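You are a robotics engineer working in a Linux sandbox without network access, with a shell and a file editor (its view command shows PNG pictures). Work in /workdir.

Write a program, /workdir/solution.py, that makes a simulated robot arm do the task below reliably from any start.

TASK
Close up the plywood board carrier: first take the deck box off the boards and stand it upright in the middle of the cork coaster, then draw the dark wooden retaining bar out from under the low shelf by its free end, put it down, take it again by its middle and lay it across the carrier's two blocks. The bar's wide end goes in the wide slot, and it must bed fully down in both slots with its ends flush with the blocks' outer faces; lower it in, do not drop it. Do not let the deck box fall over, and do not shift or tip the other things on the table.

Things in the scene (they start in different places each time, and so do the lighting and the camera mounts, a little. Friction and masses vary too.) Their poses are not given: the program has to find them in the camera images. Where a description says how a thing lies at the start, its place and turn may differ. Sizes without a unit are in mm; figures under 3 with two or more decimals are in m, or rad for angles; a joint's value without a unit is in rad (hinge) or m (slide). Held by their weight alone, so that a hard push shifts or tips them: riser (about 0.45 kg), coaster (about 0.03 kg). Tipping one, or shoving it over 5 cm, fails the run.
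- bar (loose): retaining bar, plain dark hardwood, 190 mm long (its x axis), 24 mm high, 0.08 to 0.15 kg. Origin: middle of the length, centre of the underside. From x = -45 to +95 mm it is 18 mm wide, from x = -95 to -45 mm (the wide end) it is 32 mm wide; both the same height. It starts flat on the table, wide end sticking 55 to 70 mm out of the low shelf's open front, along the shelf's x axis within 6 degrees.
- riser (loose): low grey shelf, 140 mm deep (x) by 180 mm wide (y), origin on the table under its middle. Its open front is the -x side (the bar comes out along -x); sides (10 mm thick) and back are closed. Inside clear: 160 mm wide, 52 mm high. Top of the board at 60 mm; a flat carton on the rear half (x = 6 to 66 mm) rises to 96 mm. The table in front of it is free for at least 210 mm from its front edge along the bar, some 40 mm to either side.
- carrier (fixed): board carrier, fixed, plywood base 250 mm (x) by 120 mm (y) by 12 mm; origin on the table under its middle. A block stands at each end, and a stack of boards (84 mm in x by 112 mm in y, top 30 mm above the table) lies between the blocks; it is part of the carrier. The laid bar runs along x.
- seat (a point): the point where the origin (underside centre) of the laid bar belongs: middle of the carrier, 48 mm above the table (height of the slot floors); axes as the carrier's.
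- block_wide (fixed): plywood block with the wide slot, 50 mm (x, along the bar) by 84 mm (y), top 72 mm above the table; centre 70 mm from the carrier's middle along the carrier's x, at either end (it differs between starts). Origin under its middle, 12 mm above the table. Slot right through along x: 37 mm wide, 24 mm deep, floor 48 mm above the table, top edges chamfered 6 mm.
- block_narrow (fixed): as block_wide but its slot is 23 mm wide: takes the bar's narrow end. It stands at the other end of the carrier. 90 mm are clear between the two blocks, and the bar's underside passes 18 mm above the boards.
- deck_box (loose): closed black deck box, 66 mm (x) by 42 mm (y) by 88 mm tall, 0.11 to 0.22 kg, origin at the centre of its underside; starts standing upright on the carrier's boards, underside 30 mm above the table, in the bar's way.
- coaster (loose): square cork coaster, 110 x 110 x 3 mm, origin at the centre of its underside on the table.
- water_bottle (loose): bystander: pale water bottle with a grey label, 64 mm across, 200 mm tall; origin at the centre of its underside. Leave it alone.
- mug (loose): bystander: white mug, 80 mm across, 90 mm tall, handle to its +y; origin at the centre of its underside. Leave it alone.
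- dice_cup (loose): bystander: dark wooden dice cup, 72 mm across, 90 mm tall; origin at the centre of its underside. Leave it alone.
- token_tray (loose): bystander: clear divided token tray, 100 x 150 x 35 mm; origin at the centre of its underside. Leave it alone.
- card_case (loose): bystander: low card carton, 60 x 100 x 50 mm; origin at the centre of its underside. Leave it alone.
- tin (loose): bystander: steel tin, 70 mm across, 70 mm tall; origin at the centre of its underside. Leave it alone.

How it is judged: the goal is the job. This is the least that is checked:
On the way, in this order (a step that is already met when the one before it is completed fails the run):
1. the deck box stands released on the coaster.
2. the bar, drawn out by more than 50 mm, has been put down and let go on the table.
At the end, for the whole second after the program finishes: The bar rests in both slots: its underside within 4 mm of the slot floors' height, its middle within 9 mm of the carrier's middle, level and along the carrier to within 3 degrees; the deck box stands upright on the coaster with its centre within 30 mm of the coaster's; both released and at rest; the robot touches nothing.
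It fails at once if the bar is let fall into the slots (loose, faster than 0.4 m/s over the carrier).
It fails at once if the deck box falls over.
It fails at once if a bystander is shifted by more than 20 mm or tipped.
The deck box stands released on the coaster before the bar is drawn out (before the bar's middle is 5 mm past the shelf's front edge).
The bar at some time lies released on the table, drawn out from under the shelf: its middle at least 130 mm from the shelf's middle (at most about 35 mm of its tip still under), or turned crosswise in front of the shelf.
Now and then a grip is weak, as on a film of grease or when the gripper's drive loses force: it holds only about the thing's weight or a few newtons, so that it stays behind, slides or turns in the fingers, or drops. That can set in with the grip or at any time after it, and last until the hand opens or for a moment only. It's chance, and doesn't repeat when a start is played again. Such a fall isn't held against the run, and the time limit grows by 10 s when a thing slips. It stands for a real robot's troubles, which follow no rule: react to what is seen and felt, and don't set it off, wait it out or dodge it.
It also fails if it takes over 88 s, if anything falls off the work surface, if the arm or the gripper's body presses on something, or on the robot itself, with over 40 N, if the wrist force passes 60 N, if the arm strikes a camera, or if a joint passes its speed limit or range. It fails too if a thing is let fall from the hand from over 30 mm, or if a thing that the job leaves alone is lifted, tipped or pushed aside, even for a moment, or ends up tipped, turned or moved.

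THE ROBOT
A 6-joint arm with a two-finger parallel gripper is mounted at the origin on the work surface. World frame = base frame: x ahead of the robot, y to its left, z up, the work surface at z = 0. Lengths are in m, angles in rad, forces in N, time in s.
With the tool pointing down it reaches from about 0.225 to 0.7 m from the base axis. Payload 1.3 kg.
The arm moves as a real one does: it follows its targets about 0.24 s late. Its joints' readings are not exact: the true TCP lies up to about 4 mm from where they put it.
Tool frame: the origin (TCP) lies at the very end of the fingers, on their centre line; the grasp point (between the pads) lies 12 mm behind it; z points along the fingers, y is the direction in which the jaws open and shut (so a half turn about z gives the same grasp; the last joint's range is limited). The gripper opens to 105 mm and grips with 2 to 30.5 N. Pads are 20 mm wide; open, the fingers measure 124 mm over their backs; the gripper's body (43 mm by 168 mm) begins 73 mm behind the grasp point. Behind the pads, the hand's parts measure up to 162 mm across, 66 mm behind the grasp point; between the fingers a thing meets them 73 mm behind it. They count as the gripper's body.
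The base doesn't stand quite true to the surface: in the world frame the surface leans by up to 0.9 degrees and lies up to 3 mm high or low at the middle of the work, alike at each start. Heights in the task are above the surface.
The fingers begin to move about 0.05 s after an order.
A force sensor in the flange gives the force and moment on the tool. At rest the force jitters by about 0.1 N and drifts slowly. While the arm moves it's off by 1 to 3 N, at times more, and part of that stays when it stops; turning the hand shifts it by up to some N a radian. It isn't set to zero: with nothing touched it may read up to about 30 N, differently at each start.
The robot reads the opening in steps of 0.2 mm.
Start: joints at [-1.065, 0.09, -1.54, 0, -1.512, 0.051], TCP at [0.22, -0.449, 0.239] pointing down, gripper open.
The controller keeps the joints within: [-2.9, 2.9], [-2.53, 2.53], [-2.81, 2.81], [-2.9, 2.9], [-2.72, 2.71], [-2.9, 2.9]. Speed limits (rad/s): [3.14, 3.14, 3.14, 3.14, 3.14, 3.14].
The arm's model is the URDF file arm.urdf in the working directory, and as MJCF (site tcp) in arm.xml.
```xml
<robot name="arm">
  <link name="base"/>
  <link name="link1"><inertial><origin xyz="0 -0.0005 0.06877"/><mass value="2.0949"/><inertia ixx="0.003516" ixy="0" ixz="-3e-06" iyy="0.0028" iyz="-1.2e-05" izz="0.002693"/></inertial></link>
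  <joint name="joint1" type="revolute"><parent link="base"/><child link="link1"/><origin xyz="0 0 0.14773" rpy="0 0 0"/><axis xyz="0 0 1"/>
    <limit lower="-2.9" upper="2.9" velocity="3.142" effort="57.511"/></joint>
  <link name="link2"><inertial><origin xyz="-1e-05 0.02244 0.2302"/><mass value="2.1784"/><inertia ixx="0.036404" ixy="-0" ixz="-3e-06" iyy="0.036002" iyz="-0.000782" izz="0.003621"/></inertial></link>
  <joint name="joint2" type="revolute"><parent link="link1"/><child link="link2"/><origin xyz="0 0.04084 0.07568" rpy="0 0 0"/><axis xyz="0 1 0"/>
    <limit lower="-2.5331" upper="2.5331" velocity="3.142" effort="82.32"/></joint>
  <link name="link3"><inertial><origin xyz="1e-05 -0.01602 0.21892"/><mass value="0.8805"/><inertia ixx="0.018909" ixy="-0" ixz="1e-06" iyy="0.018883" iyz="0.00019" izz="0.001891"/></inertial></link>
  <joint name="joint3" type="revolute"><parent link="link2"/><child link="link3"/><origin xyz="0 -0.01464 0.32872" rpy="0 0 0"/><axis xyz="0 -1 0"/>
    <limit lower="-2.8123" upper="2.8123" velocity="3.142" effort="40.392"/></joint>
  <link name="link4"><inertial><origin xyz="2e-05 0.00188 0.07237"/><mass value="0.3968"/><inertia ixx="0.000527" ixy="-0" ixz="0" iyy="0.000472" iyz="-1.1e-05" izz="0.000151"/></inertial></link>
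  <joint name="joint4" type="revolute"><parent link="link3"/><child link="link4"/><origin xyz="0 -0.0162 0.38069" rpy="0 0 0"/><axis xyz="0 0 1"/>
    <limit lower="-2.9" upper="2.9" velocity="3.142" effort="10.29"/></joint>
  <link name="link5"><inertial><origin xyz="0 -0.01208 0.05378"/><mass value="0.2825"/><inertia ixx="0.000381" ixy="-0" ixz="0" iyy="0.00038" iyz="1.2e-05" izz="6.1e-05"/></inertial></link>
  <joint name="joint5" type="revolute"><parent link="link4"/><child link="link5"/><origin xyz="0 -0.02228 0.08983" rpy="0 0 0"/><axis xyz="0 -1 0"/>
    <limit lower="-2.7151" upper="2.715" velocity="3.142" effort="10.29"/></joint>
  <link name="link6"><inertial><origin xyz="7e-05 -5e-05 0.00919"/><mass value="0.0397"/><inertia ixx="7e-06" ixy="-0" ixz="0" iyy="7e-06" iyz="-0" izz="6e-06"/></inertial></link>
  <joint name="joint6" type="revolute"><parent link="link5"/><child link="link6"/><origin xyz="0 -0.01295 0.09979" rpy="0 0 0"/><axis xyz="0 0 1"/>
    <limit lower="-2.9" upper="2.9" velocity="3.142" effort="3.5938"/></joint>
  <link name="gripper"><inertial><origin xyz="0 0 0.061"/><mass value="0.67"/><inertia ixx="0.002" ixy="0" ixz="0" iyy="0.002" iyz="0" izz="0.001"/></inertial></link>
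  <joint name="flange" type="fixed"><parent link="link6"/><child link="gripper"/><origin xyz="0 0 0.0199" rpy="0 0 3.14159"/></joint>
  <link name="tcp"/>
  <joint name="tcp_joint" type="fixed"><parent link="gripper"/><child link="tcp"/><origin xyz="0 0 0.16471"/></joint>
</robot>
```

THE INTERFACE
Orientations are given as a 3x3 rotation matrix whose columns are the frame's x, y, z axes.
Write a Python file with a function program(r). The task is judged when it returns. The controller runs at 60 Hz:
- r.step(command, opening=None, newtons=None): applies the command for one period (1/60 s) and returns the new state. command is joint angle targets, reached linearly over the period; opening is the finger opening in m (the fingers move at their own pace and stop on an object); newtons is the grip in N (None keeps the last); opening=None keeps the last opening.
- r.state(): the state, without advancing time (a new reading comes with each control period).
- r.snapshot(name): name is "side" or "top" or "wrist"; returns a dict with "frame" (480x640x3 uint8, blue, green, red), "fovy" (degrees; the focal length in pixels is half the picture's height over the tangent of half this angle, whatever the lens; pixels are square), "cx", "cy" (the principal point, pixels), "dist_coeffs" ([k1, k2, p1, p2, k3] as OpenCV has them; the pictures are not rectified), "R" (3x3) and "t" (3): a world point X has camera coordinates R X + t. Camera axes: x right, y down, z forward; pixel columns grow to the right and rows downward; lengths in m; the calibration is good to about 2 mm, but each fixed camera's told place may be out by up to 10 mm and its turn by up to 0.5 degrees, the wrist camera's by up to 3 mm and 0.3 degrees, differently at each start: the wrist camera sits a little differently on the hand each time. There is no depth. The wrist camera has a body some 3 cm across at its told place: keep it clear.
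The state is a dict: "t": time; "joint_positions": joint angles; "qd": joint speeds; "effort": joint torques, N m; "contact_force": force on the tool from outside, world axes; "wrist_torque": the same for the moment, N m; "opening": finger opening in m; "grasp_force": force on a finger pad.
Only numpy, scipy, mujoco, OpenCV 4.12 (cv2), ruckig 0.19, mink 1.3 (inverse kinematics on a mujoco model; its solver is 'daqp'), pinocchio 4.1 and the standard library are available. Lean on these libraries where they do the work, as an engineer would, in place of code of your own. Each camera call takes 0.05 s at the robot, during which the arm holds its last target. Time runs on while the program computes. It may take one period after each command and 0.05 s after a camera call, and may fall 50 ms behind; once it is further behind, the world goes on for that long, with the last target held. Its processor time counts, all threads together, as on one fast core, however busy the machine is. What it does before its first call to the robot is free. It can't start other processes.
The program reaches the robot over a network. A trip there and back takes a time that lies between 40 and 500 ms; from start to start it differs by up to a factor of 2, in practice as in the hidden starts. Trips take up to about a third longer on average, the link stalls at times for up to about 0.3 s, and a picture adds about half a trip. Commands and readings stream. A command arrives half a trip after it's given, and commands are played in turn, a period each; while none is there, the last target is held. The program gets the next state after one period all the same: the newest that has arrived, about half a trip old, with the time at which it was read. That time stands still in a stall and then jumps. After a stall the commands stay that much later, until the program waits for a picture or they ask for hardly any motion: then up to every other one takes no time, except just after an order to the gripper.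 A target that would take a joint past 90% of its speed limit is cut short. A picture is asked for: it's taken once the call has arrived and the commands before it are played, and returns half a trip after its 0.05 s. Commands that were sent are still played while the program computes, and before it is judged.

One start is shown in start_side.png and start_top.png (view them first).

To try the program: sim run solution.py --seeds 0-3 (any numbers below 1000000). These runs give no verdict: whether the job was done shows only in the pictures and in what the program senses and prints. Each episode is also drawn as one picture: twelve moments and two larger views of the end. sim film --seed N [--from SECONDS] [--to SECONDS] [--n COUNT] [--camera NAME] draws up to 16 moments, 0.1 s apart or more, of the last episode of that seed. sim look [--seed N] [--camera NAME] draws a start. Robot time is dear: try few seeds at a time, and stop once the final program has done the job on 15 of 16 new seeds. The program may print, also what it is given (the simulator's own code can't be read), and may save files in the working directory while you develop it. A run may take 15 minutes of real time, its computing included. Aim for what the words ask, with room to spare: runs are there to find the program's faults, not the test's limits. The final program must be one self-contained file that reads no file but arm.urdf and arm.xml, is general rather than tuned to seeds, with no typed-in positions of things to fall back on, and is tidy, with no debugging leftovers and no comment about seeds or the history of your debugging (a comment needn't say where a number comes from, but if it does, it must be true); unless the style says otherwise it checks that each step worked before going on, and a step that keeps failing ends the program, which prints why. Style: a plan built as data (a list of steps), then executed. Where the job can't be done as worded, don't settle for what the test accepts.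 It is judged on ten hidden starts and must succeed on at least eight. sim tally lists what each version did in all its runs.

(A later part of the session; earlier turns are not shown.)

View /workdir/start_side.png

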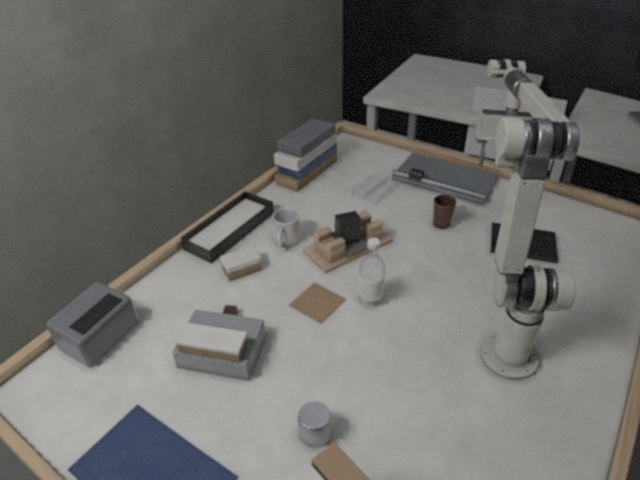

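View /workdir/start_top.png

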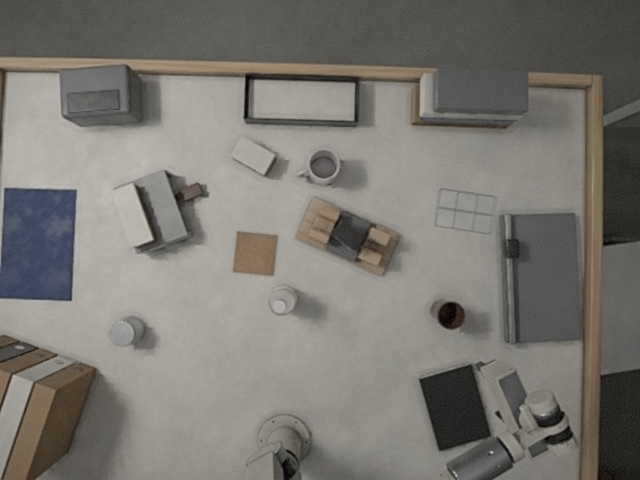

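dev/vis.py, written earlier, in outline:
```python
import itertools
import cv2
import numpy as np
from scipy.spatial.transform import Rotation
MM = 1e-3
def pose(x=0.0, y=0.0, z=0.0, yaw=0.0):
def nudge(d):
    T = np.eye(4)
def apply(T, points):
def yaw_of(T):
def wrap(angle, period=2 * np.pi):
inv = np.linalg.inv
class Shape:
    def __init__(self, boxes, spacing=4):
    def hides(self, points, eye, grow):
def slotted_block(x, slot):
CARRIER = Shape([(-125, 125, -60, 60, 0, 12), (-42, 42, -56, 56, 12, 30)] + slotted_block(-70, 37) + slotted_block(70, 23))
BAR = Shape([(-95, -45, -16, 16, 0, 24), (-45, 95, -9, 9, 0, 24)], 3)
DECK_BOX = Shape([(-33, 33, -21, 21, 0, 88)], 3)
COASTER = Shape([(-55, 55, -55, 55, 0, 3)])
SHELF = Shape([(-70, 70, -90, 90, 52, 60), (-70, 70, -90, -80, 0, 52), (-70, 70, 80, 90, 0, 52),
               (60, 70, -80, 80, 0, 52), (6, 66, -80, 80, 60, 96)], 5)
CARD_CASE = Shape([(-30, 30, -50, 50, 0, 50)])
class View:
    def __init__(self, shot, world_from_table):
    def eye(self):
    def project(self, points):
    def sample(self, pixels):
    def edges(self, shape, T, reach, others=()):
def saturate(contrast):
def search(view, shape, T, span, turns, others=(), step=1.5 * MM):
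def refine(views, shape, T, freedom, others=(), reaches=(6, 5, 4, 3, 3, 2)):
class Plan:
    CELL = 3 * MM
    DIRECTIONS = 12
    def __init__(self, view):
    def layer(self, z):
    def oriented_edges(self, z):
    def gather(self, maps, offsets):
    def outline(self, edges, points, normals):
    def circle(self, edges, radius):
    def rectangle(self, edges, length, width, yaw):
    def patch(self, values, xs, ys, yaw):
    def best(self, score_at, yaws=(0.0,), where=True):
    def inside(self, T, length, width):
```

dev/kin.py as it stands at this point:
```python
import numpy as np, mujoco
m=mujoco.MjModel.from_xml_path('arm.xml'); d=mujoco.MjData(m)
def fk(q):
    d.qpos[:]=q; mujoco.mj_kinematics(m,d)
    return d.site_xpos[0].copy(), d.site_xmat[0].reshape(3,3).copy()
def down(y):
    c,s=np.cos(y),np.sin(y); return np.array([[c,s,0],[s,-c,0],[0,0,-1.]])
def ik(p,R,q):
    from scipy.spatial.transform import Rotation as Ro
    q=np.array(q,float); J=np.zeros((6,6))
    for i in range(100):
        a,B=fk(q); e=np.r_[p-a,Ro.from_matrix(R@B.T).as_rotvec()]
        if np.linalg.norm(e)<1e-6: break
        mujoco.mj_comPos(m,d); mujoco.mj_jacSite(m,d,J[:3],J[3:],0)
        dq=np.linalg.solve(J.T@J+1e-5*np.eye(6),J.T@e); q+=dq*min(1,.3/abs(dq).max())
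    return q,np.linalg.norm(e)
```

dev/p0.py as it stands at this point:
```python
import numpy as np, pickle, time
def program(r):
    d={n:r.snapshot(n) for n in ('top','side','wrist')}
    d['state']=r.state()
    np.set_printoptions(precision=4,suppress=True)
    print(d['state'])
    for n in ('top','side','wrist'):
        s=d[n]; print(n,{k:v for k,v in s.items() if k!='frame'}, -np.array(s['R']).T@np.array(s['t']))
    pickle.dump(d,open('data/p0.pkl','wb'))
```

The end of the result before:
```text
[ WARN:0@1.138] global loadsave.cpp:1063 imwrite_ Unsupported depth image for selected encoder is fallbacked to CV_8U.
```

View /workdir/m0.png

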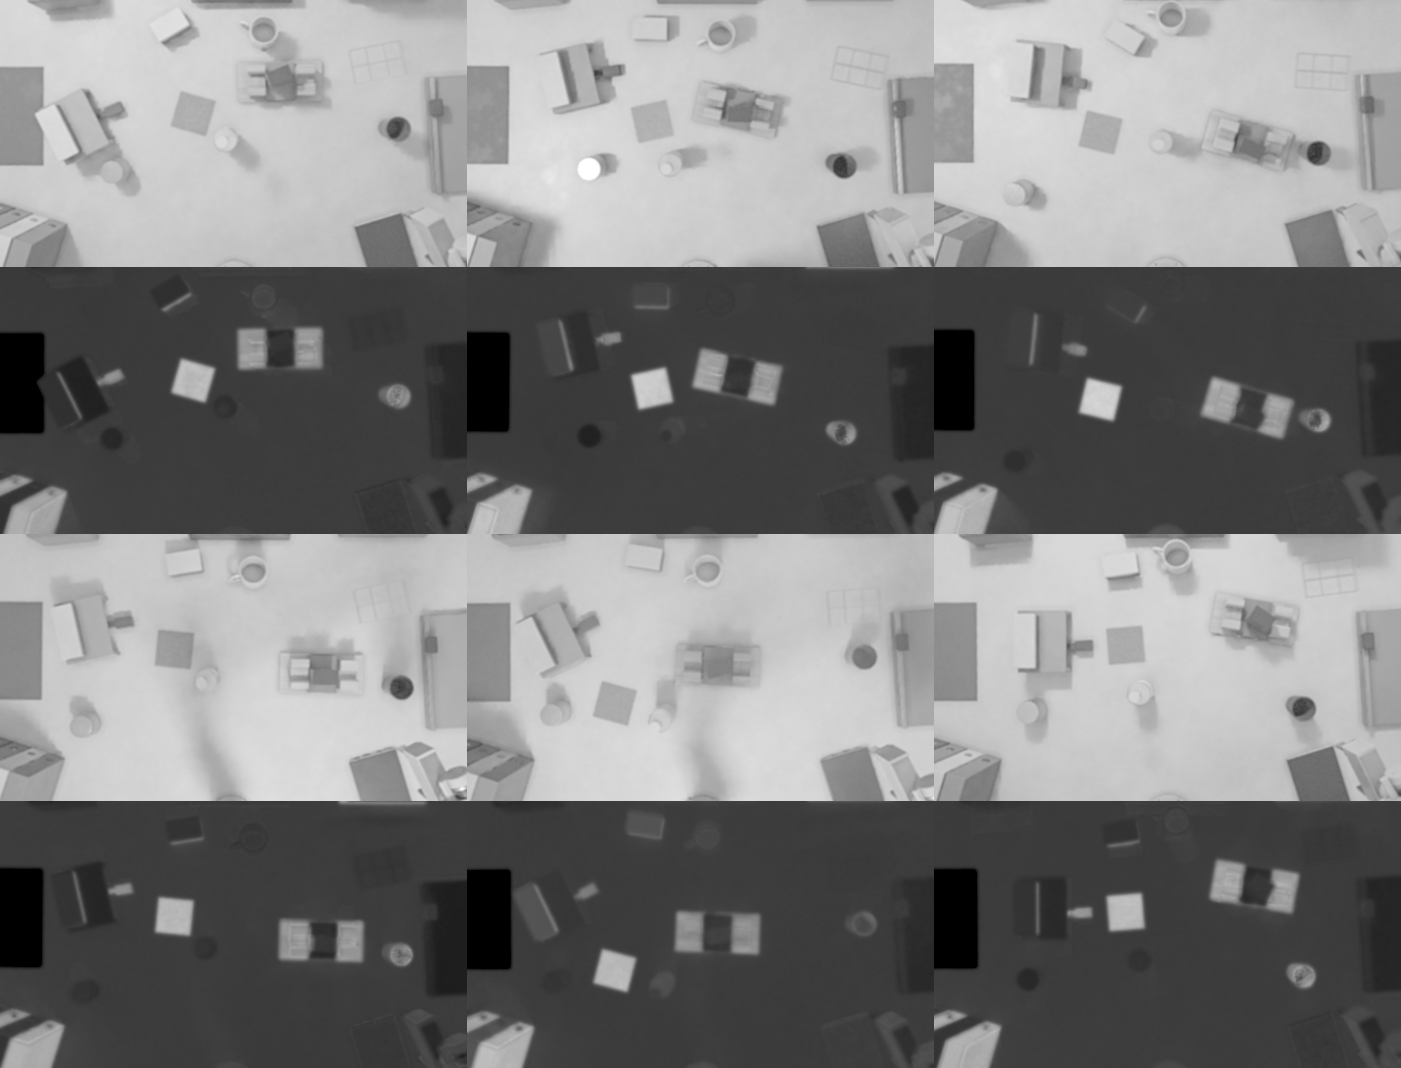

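```bash
cd /workdir; cat >> dev/vis.py <<'E'


def degrees(start, stop, step):
    return np.radians(np.arange(start, stop, step))


def survey(top):
    """Rough poses of everything on the table, from the top picture: {name: (pose, score)}."""
    plan, found = Plan(top), {}

    def keep(name, result, length, width):
        found[name] = result
        plan.claim(result[0], length, width)

    def wood(z):
        return np.clip(plan.layer(z)[..., 1] / 0.12, 0, 1)

    warm = wood(0.02)
    keep("carrier", plan.best(lambda yaw: plan.patch(warm, (-115, -90, -60, 60, 90, 115), (-50, 0, 50), yaw)
                              - plan.patch(warm, (-25, 0, 25), (-40, 0, 40), yaw)
                              - plan.patch(warm, (-135, 135), (-45, 0, 45), yaw) / 2
                              - plan.patch(warm, (-110, -60, 60, 110), (-70, 70), yaw) / 2, degrees(0, 180, 4)), 0.29, 0.16)
    warm, edges = wood(0.003), plan.oriented_edges(0.003)
    keep("coaster", plan.best(lambda yaw: plan.rectangle(edges, 0.11, 0.11, yaw)
                              * plan.patch(warm, (-40, 0, 40), (-40, 0, 40), yaw), degrees(0, 90, 5)), 0.15, 0.15)
    warm = wood(0.024)
    dark = warm * np.clip((0.85 - plan.layer(0.024)[..., 0]) / 0.15, 0, 1)
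    keep("bar_end", plan.best(lambda yaw: plan.patch(dark, (-18, -6, 6, 18), (-9, 0, 9), yaw)
                              - plan.patch(warm, (-20, 0, 20), (-28, 28), yaw) * 2, degrees(0, 180, 10)), 0.05, 0.05)
    board, carton = plan.oriented_edges(0.06), plan.oriented_edges(0.096)
    end = found["bar_end"][0]

    def shelf_score(yaw):
        mouth = plan.inside(pose(*end[:2, 3], yaw=yaw) @ pose(0.107), 0.05, 0.13)
        lid = plan.gather([plan.rectangle(carton, 0.06, 0.16, yaw)], 0.036 * np.array([[np.cos(yaw), np.sin(yaw)]]))
        return mouth * (plan.rectangle(board, 0.14, 0.18, yaw) + lid) / 2
    keep("shelf", plan.best(shelf_score, yaw_of(end) + np.r_[degrees(-24, 25, 3), degrees(156, 205, 3)]), 0.18, 0.22)

    rims = plan.oriented_edges(0.09)
    grey = plan.layer(0.09)[..., 0]
    shade = plan.patch(np.clip((0.85 - grey) / 0.2, 0, 1), (-20, 0, 20), (-20, 0, 20), 0)
    keep("dice_cup", plan.best(lambda _: plan.circle(rims, 0.036) * shade), 0.12, 0.12)
    keep("mug", plan.best(lambda _: (plan.circle(rims, 0.040) + plan.circle(rims, 0.035)
                                      + plan.circle(plan.oriented_edges(0.01), 0.030)) / 3), 0.12, 0.12)
    keep("bottle", plan.best(lambda _: (plan.circle(plan.oriented_edges(0.1), 0.031)
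                                         + plan.circle(plan.oriented_edges(0.2), 0.015)) / 2), 0.11, 0.11)
    keep("tin", plan.best(lambda _: plan.circle(plan.oriented_edges(0.07), 0.035)), 0.11, 0.11)
    edges = plan.oriented_edges(0.035)
    keep("tray", plan.best(lambda yaw: plan.rectangle(edges, 0.10, 0.15, yaw), degrees(0, 180, 6)), 0.12, 0.17)
    edges = plan.oriented_edges(0.05)
    keep("card_case", plan.best(lambda yaw: plan.rectangle(edges, 0.06, 0.10, yaw), degrees(0, 180, 6)), 0.1, 0.14)
    return found
E
for s in $(seq 13 36); do sim look --seed $s --camera top >/dev/null; done; ls pics | wc -l
cat > dev/t2.py <<'E'
import sys;sys.path.insert(0,'dev')
from vis import *
import pickle,glob,time
s0=pickle.load(open('data/p0.pkl','rb'))['top']
SZ=dict(carrier=(125,60,12),coaster=(55,55,3),bar_end=(25,16,24),shelf=(70,90,60),dice_cup=(36,0,90),mug=(40,0,90),bottle=(32,0,100),tin=(35,0,70),tray=(50,75,35),card_case=(30,50,50))
out=[]
for i in [k for k in range(1,38) if k!=13]:
    s=dict(s0,frame=cv2.imread(f'pics/look_{i}.png'));v=View(s,np.eye(4));t=time.process_time();F=survey(v)
    print(i,round(time.process_time()-t,2),' '.join(f'{k}:{x[1]:.2f}' for k,x in F.items()))
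    im=s['frame'].copy()
    for k,(T,sc) in F.items():
        a,b,z=SZ[k]
        p=np.array([[a,b,z],[-a,b,z],[-a,-b,z],[a,-b,z]]) if b else np.array([[a*np.cos(u),a*np.sin(u),z] for u in np.arange(0,6.28,.3)])
        uv=v.project(apply(T,p*MM));cv2.polylines(im,[np.rint(uv).astype(np.int32)],True,(0,255,0),1)
        cv2.putText(im,k[:3],tuple(uv.max(0).astype(int)),0,.45,(0,0,255),1)
    out.append(im[90:400,40:540])
for k in range(2): cv2.imwrite(f'm{k}.png',np.vstack([np.hstack(out[20*k+4*j:20*k+4*j+4]) for j in range(5-k)]))
E
python dev/t2.py
```

View /workdir/m0.png

View /workdir/m1.png

```text
43
1 1.11 carrier:0.90 coaster:0.90 bar_end:0.86 shelf:0.28 dice_cup:0.91 mug:0.63 bottle:0.57 tin:0.65 tray:0.64 card_case:0.69
2 0.97 carrier:0.89 coaster:0.92 bar_end:0.73 shelf:0.55 dice_cup:0.87 mug:0.62 bottle:0.57 tin:0.56 tray:0.65 card_case:0.64
3 0.94 carrier:0.94 coaster:0.95 bar_end:0.78 shelf:0.61 dice_cup:0.89 mug:0.63 bottle:0.56 tin:0.51 tray:0.61 card_case:0.80
4 0.9 carrier:0.87 coaster:0.93 bar_end:0.99 shelf:0.32 dice_cup:0.90 mug:0.60 bottle:0.46 tin:0.64 tray:0.64 card_case:0.75
5 0.91 carrier:0.94 coaster:0.94 bar_end:0.91 shelf:0.67 dice_cup:0.81 mug:0.62 bottle:0.54 tin:0.76 tray:0.63 card_case:0.74
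6 1.32 carrier:0.89 coaster:0.94 bar_end:0.74 shelf:0.57 dice_cup:0.92 mug:0.62 bottle:0.37 tin:0.63 tray:0.60 card_case:0.72
7 1.23 carrier:0.92 coaster:0.94 bar_end:0.95 shelf:0.59 dice_cup:0.89 mug:0.69 bottle:0.54 tin:0.43 tray:0.70 card_case:0.57
8 1.46 carrier:0.85 coaster:0.93 bar_end:0.92 shelf:0.65 dice_cup:0.74 mug:0.63 bottle:0.56 tin:0.63 tray:0.61 card_case:0.58
9 1.22 carrier:0.91 coaster:0.87 bar_end:0.98 shelf:0.23 dice_cup:0.89 mug:0.67 bottle:0.50 tin:0.80 tray:0.63 card_case:0.60
10 1.5 carrier:0.87 coaster:0.91 bar_end:0.80 shelf:0.26 dice_cup:0.90 mug:0.66 bottle:0.55 tin:0.68 tray:0.57 card_case:0.79
11 1.6 carrier:0.92 coaster:0.93 bar_end:0.77 shelf:0.46 dice_cup:0.91 mug:0.64 bottle:0.38 tin:0.57 tray:0.56 card_case:0.79
12 1.45 carrier:0.93 coaster:0.87 bar_end:0.86 shelf:0.55 dice_cup:0.78 mug:0.63 bottle:0.55 tin:0.66 tray:0.68 card_case:0.88
14 1.65 carrier:0.91 coaster:0.92 bar_end:0.74 shelf:0.26 dice_cup:0.89 mug:0.58 bottle:0.52 tin:0.66 tray:0.66 card_case:0.62
15 1.68 carrier:0.94 coaster:0.94 bar_end:0.85 shelf:0.66 dice_cup:0.91 mug:0.64 bottle:0.52 tin:0.51 tray:0.68 card_case:0.79
16 1.61 carrier:0.88 coaster:0.90 bar_end:0.74 shelf:0.59 dice_cup:0.72 mug:0.56 bottle:0.49 tin:0.56 tray:0.69 card_case:0.76
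17 1.71 carrier:0.94 coaster:0.89 bar_end:0.96 shelf:0.51 dice_cup:0.83 mug:0.69 bottle:0.59 tin:0.53 tray:0.67 card_case:0.92
18 1.85 carrier:0.85 coaster:0.92 bar_end:0.80 shelf:0.21 dice_cup:0.90 mug:0.60 bottle:0.53 tin:0.58 tray:0.65 card_case:0.73
19 1.67 carrier:0.88 coaster:0.90 bar_end:0.95 shelf:0.31 dice_cup:0.91 mug:0.63 bottle:0.43 tin:0.68 tray:0.59 card_case:0.78
20 1.69 carrier:0.88 coaster:0.88 bar_end:0.90 shelf:0.26 dice_cup:0.78 mug:0.62 bottle:0.54 tin:0.62 tray:0.68 card_case:0.86
21 1.73 carrier:0.90 coaster:0.94 bar_end:0.91 shelf:0.27 dice_cup:0.35 mug:0.62 bottle:0.53 tin:0.59 tray:0.55 card_case:0.84
22 2.06 carrier:0.91 coaster:0.91 bar_end:0.41 shelf:0.23 dice_cup:0.37 mug:0.65 bottle:0.47 tin:0.55 tray:0.60 card_case:0.58
23 1.74 carrier:0.89 coaster:0.93 bar_end:0.70 shelf:0.66 dice_cup:0.94 mug:0.63 bottle:0.54 tin:0.54 tray:0.71 card_case:0.68
24 1.9 carrier:0.92 coaster:0.91 bar_end:0.89 shelf:0.56 dice_cup:0.82 mug:0.66 bottle:0.52 tin:0.54 tray:0.62 card_case:0.82
25 1.83 carrier:0.94 coaster:0.91 bar_end:0.76 shelf:0.63 dice_cup:0.86 mug:0.63 bottle:0.59 tin:0.55 tray:0.71 card_case:0.78
26 1.76 carrier:0.83 coaster:0.88 bar_end:0.74 shelf:0.52 dice_cup:0.69 mug:0.58 bottle:0.46 tin:0.50 tray:0.66 card_case:0.82
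27 1.63 carrier:0.84 coaster:0.92 bar_end:0.83 shelf:0.28 dice_cup:0.89 mug:0.61 bottle:0.50 tin:0.62 tray:0.48 card_case:0.79
28 1.67 carrier:0.92 coaster:0.89 bar_end:0.92 shelf:0.63 dice_cup:0.86 mug:0.66 bottle:0.51 tin:0.53 tray:0.64 card_case:0.81
29 1.63 carrier:0.92 coaster:0.87 bar_end:0.95 shelf:0.63 dice_cup:0.85 mug:0.64 bottle:0.55 tin:0.47 tray:0.68 card_case:0.87
30 1.68 carrier:0.88 coaster:0.90 bar_end:0.73 shelf:0.62 dice_cup:0.94 mug:0.64 bottle:0.54 tin:0.50 tray:0.66 card_case:0.56
31 1.86 carrier:0.92 coaster:0.93 bar_end:0.94 shelf:0.63 dice_cup:0.90 mug:0.64 bottle:0.53 tin:0.55 tray:0.68 card_case:0.82
32 1.78 carrier:0.93 coaster:0.89 bar_end:0.95 shelf:0.56 dice_cup:0.74 mug:0.64 bottle:0.51 tin:0.62 tray:0.51 card_case:0.89
33 1.78 carrier:0.96 coaster:0.92 bar_end:0.91 shelf:0.28 dice_cup:0.93 mug:0.60 bottle:0.50 tin:0.64 tray:0.65 card_case:0.76
34 1.65 carrier:0.89 coaster:0.90 bar_end:0.88 shelf:0.67 dice_cup:0.92 mug:0.64 bottle:0.60 tin:0.67 tray:0.68 card_case:0.85
35 2.02 carrier:0.83 coaster:0.91 bar_end:0.55 shelf:0.50 dice_cup:0.74 mug:0.55 bottle:0.49 tin:0.55 tray:0.67 card_case:0.78
36 1.69 carrier:0.85 coaster:0.91 bar_end:0.66 shelf:0.26 dice_cup:0.88 mug:0.60 bottle:0.40 tin:0.48 tray:0.65 card_case:0.77
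37 1.64 carrier:0.91 coaster:0.94 bar_end:0.94 shelf:0.68 dice_cup:0.86 mug:0.66 bottle:0.54 tin:0.57 tray:0.65 card_case:0.70
```

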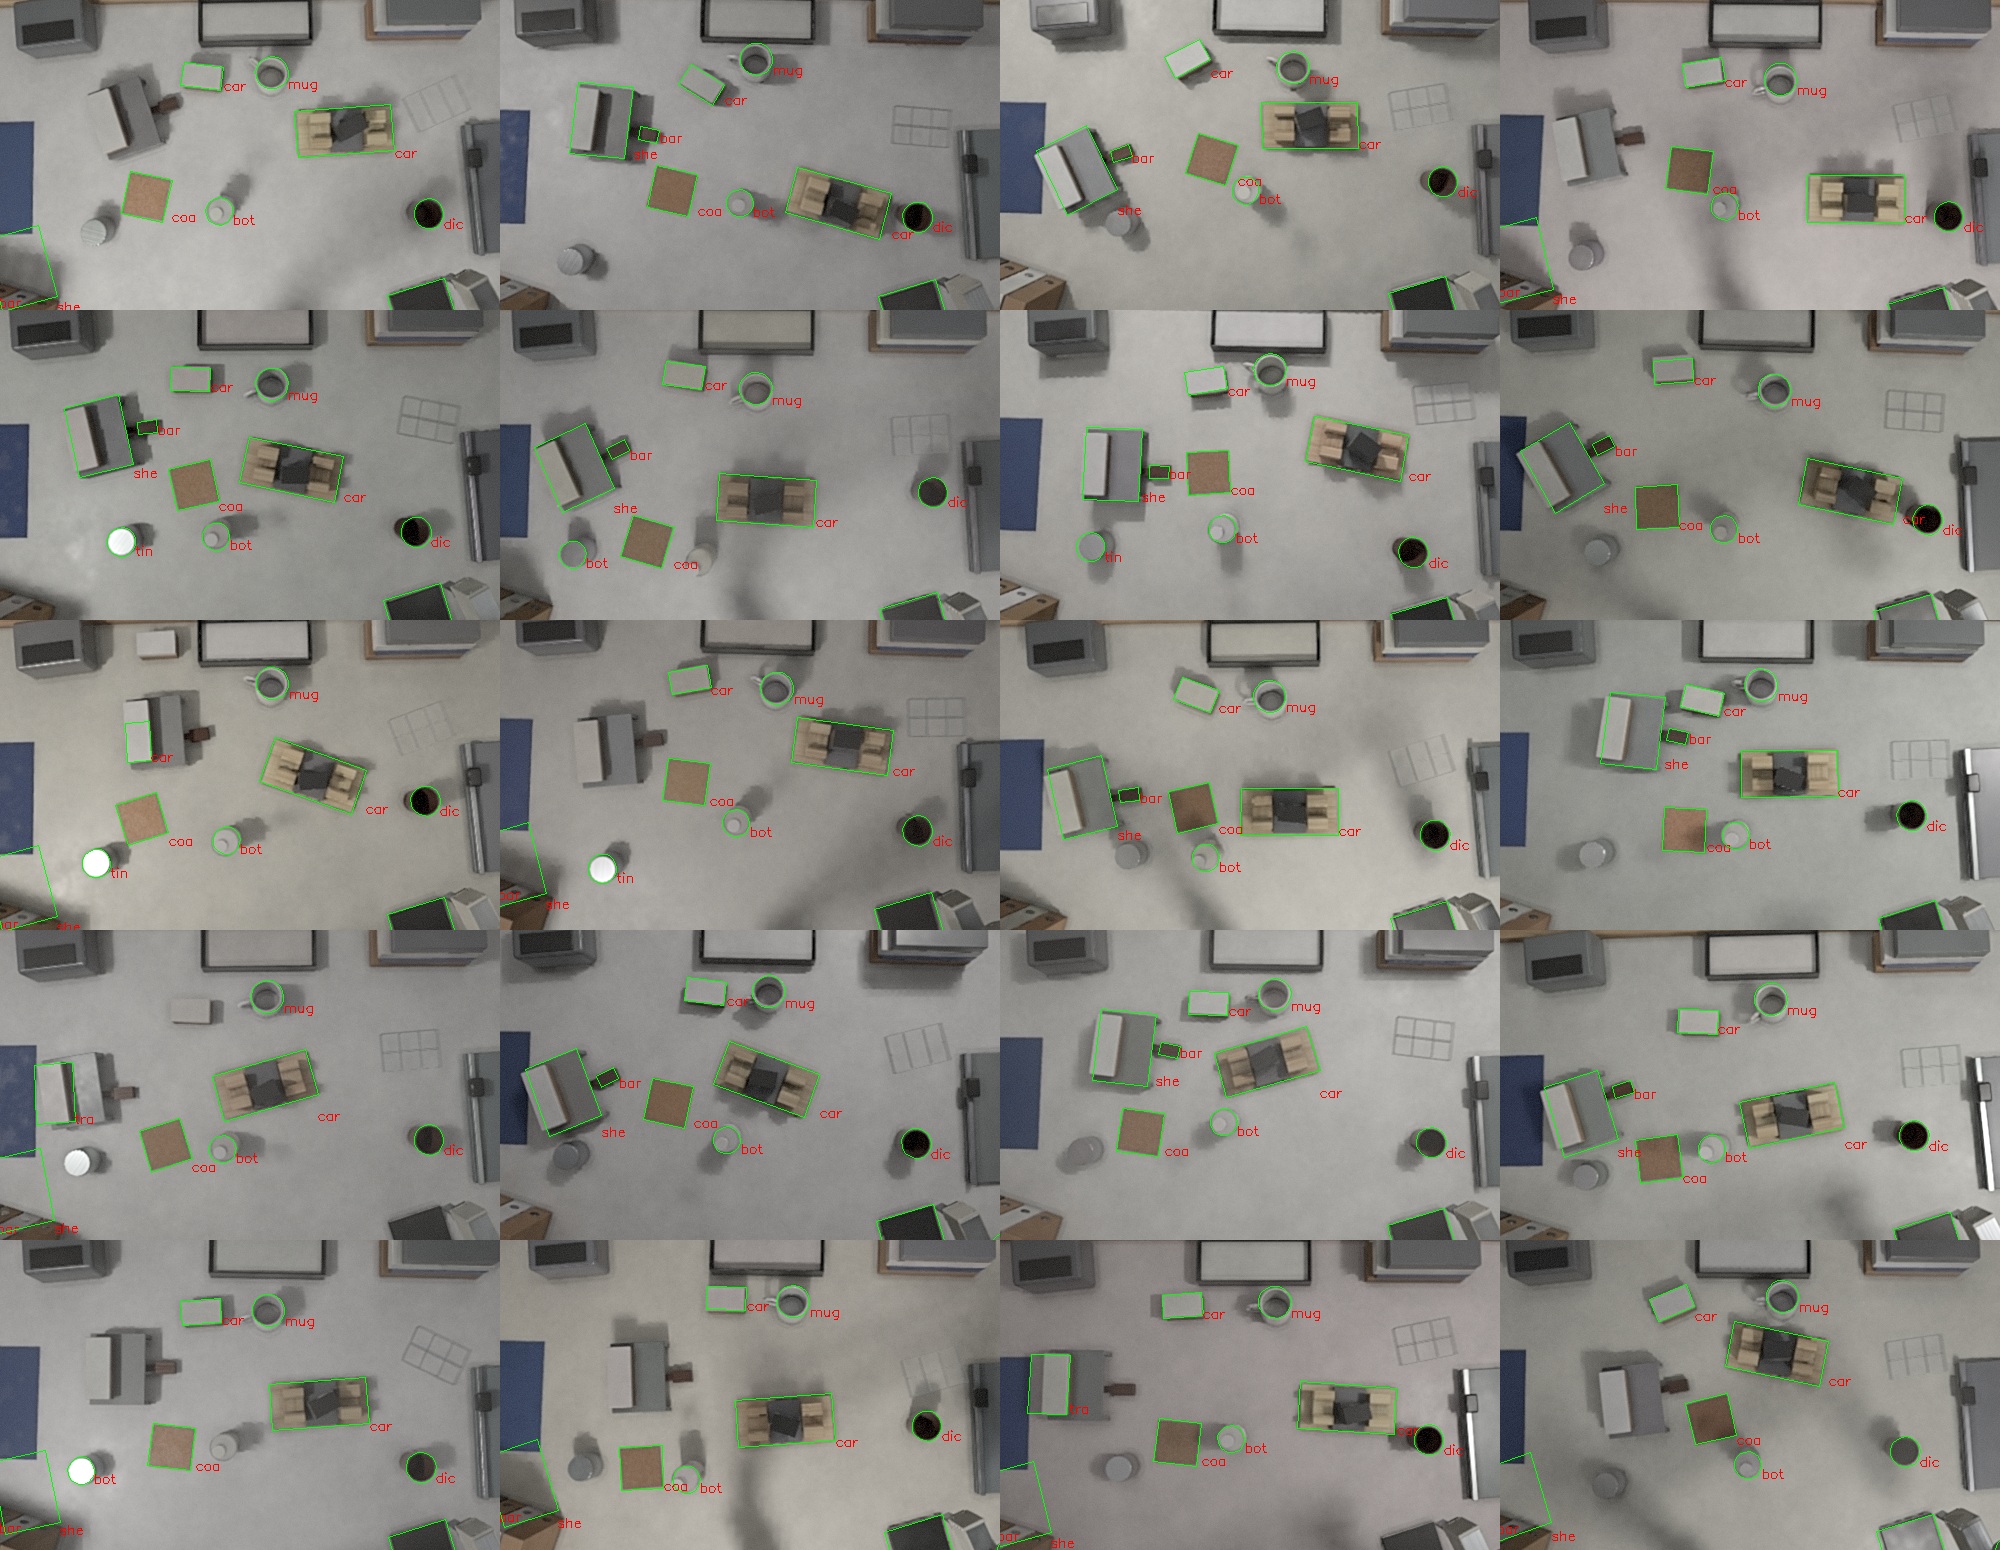

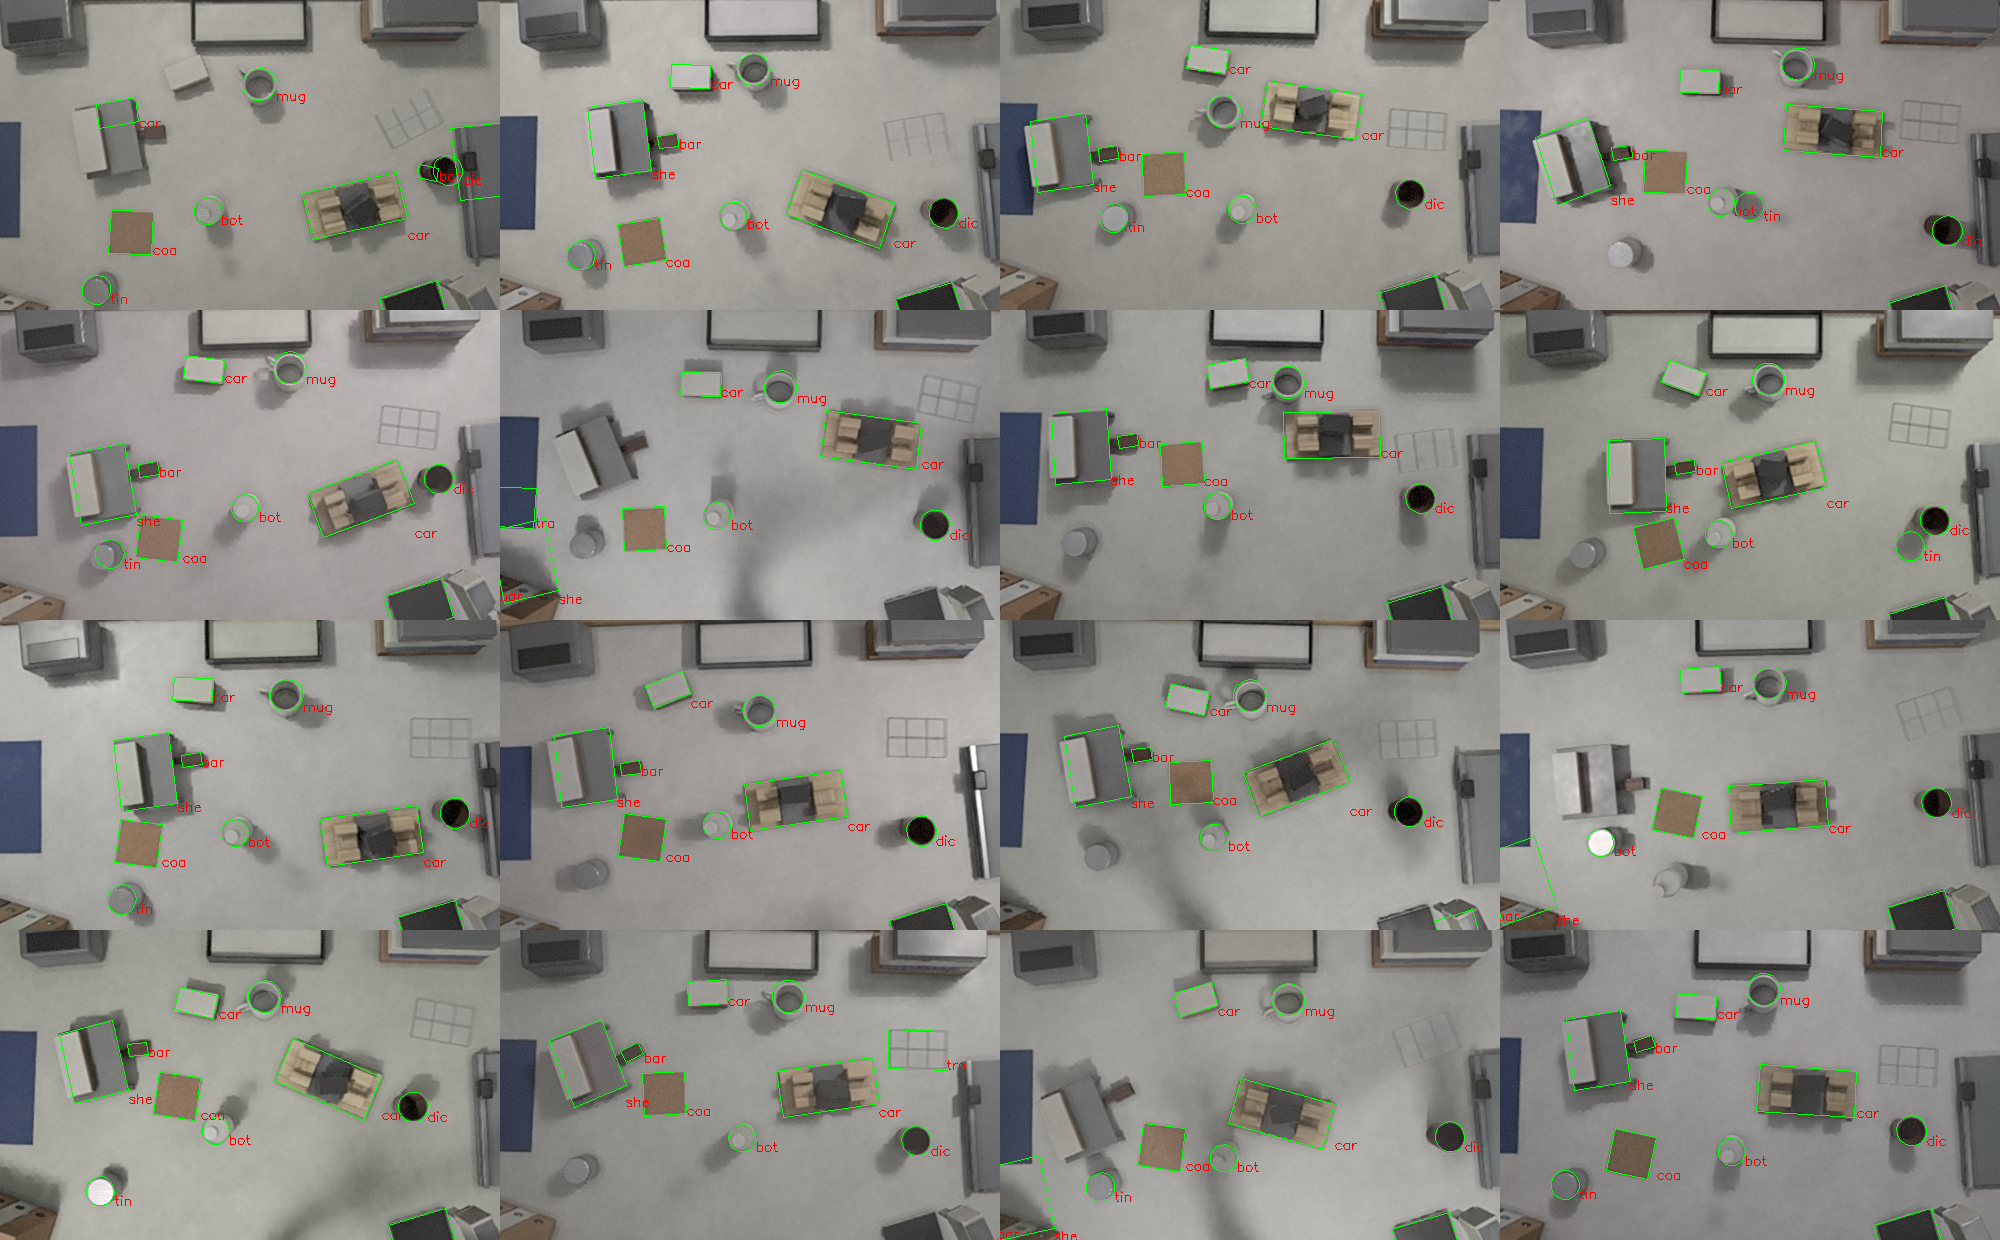

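```bash
cd /workdir; cat > dev/p0.py <<'E'
import pickle, os
def program(r):
    d=[dict(r.snapshot(n),name=n,state=r.state()) for n in ('top','side','wrist')]
    pickle.dump((d,[]),open(f'data/t_{os.getpid()}.pkl','wb'))
E
sim run dev/p0.py --seeds 1,11,13,17,21,24,28,32,35 | grep -v peaks
cat > dev/t3.py <<'E'
import sys;sys.path.insert(0,'dev')
from vis import *
from kin import fk
import pickle,glob
np.set_printoptions(precision=1,suppress=True)
S=[pickle.load(open(f,'rb'))[0] for f in sorted(glob.glob('data/s_*.pkl'))]
w=S[1][2];p,R=fk(w['state']['joint_positions']);H=np.eye(4);H[:3,:3]=R;H[:3,3]=p
v=View(w,H)
def bp(u,vv,ax,val):
    u=(u-950)/5+450 if u>950 else u/5; vv=vv/5+300
    d=inv(v.from_table)[:3,:3]@np.r_[(np.array([u-.4,vv-.4])-v.centre)/v.focal,1]
    return (v.eye+d*(val*MM-v.eye[ax])/d[ax])*1e3
for q in [(1155,88),(1127,335),(1450,510),(1402,822)]: print('Rpad',bp(*q,1,52.5))
for q in [(780,82),(815,310),(470,495),(520,822)]: print('Lpad',bp(*q,1,-52.5))
for q in [(1155,88),(1190,88),(1197,66),(1278,66),(780,82),(750,82),(755,65),(668,65)]: print('tip',bp(*q,2,0))
for q in [(1278,66),(1900,765),(668,65),(0,795),(1197,66),(1850,890),(1503,495),(1450,510),(430,495)]: print('front',bp(*q,0,10))
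E
python dev/t3.py
```

```text
seed 1: ran (1.63 s)
seed 11: ran (1.64 s)
seed 13: ran (1.64 s)
seed 17: ran (1.75 s)
seed 21: ran (1.7 s)
seed 24: ran (1.78 s)
seed 28: ran (1.67 s)
seed 32: ran (1.77 s)
seed 35: ran (1.65 s)
9 run
Rpad [12.2 52.5 -3.1]
Rpad [-5.4 52.5 -2.9]
Rpad [ 12.1  52.5 -46.6]
Rpad [ -5.2  52.5 -46.8]
Lpad [ 11.6 -52.5  -1. ]
Lpad [ -5.7 -52.5   0.6]
Lpad [ 11.7 -52.5 -45.1]
Lpad [ -6.5 -52.5 -45.4]
tip [10.7 53.6  0. ]
tip [10.7 55.8  0. ]
tip [12.3 56.1  0. ]
tip [12.3 61.2  0. ]
tip [ 11.1 -52.9   0. ]
tip [ 11.  -54.8   0. ]
tip [ 12.2 -54.4   0. ]
tip [ 12.2 -59.9   0. ]
front [10.  63.2  4.8]
front [ 10.   65.1 -60.8]
front [ 10.  -61.9   4.7]
front [ 10.  -63.6 -62.7]
front [10.  57.9  4.8]
front [ 10.   59.1 -67.6]
front [ 10.   57.1 -42.4]
front [ 10.   54.1 -43.6]
front [ 10.  -55.7 -42.6]
```

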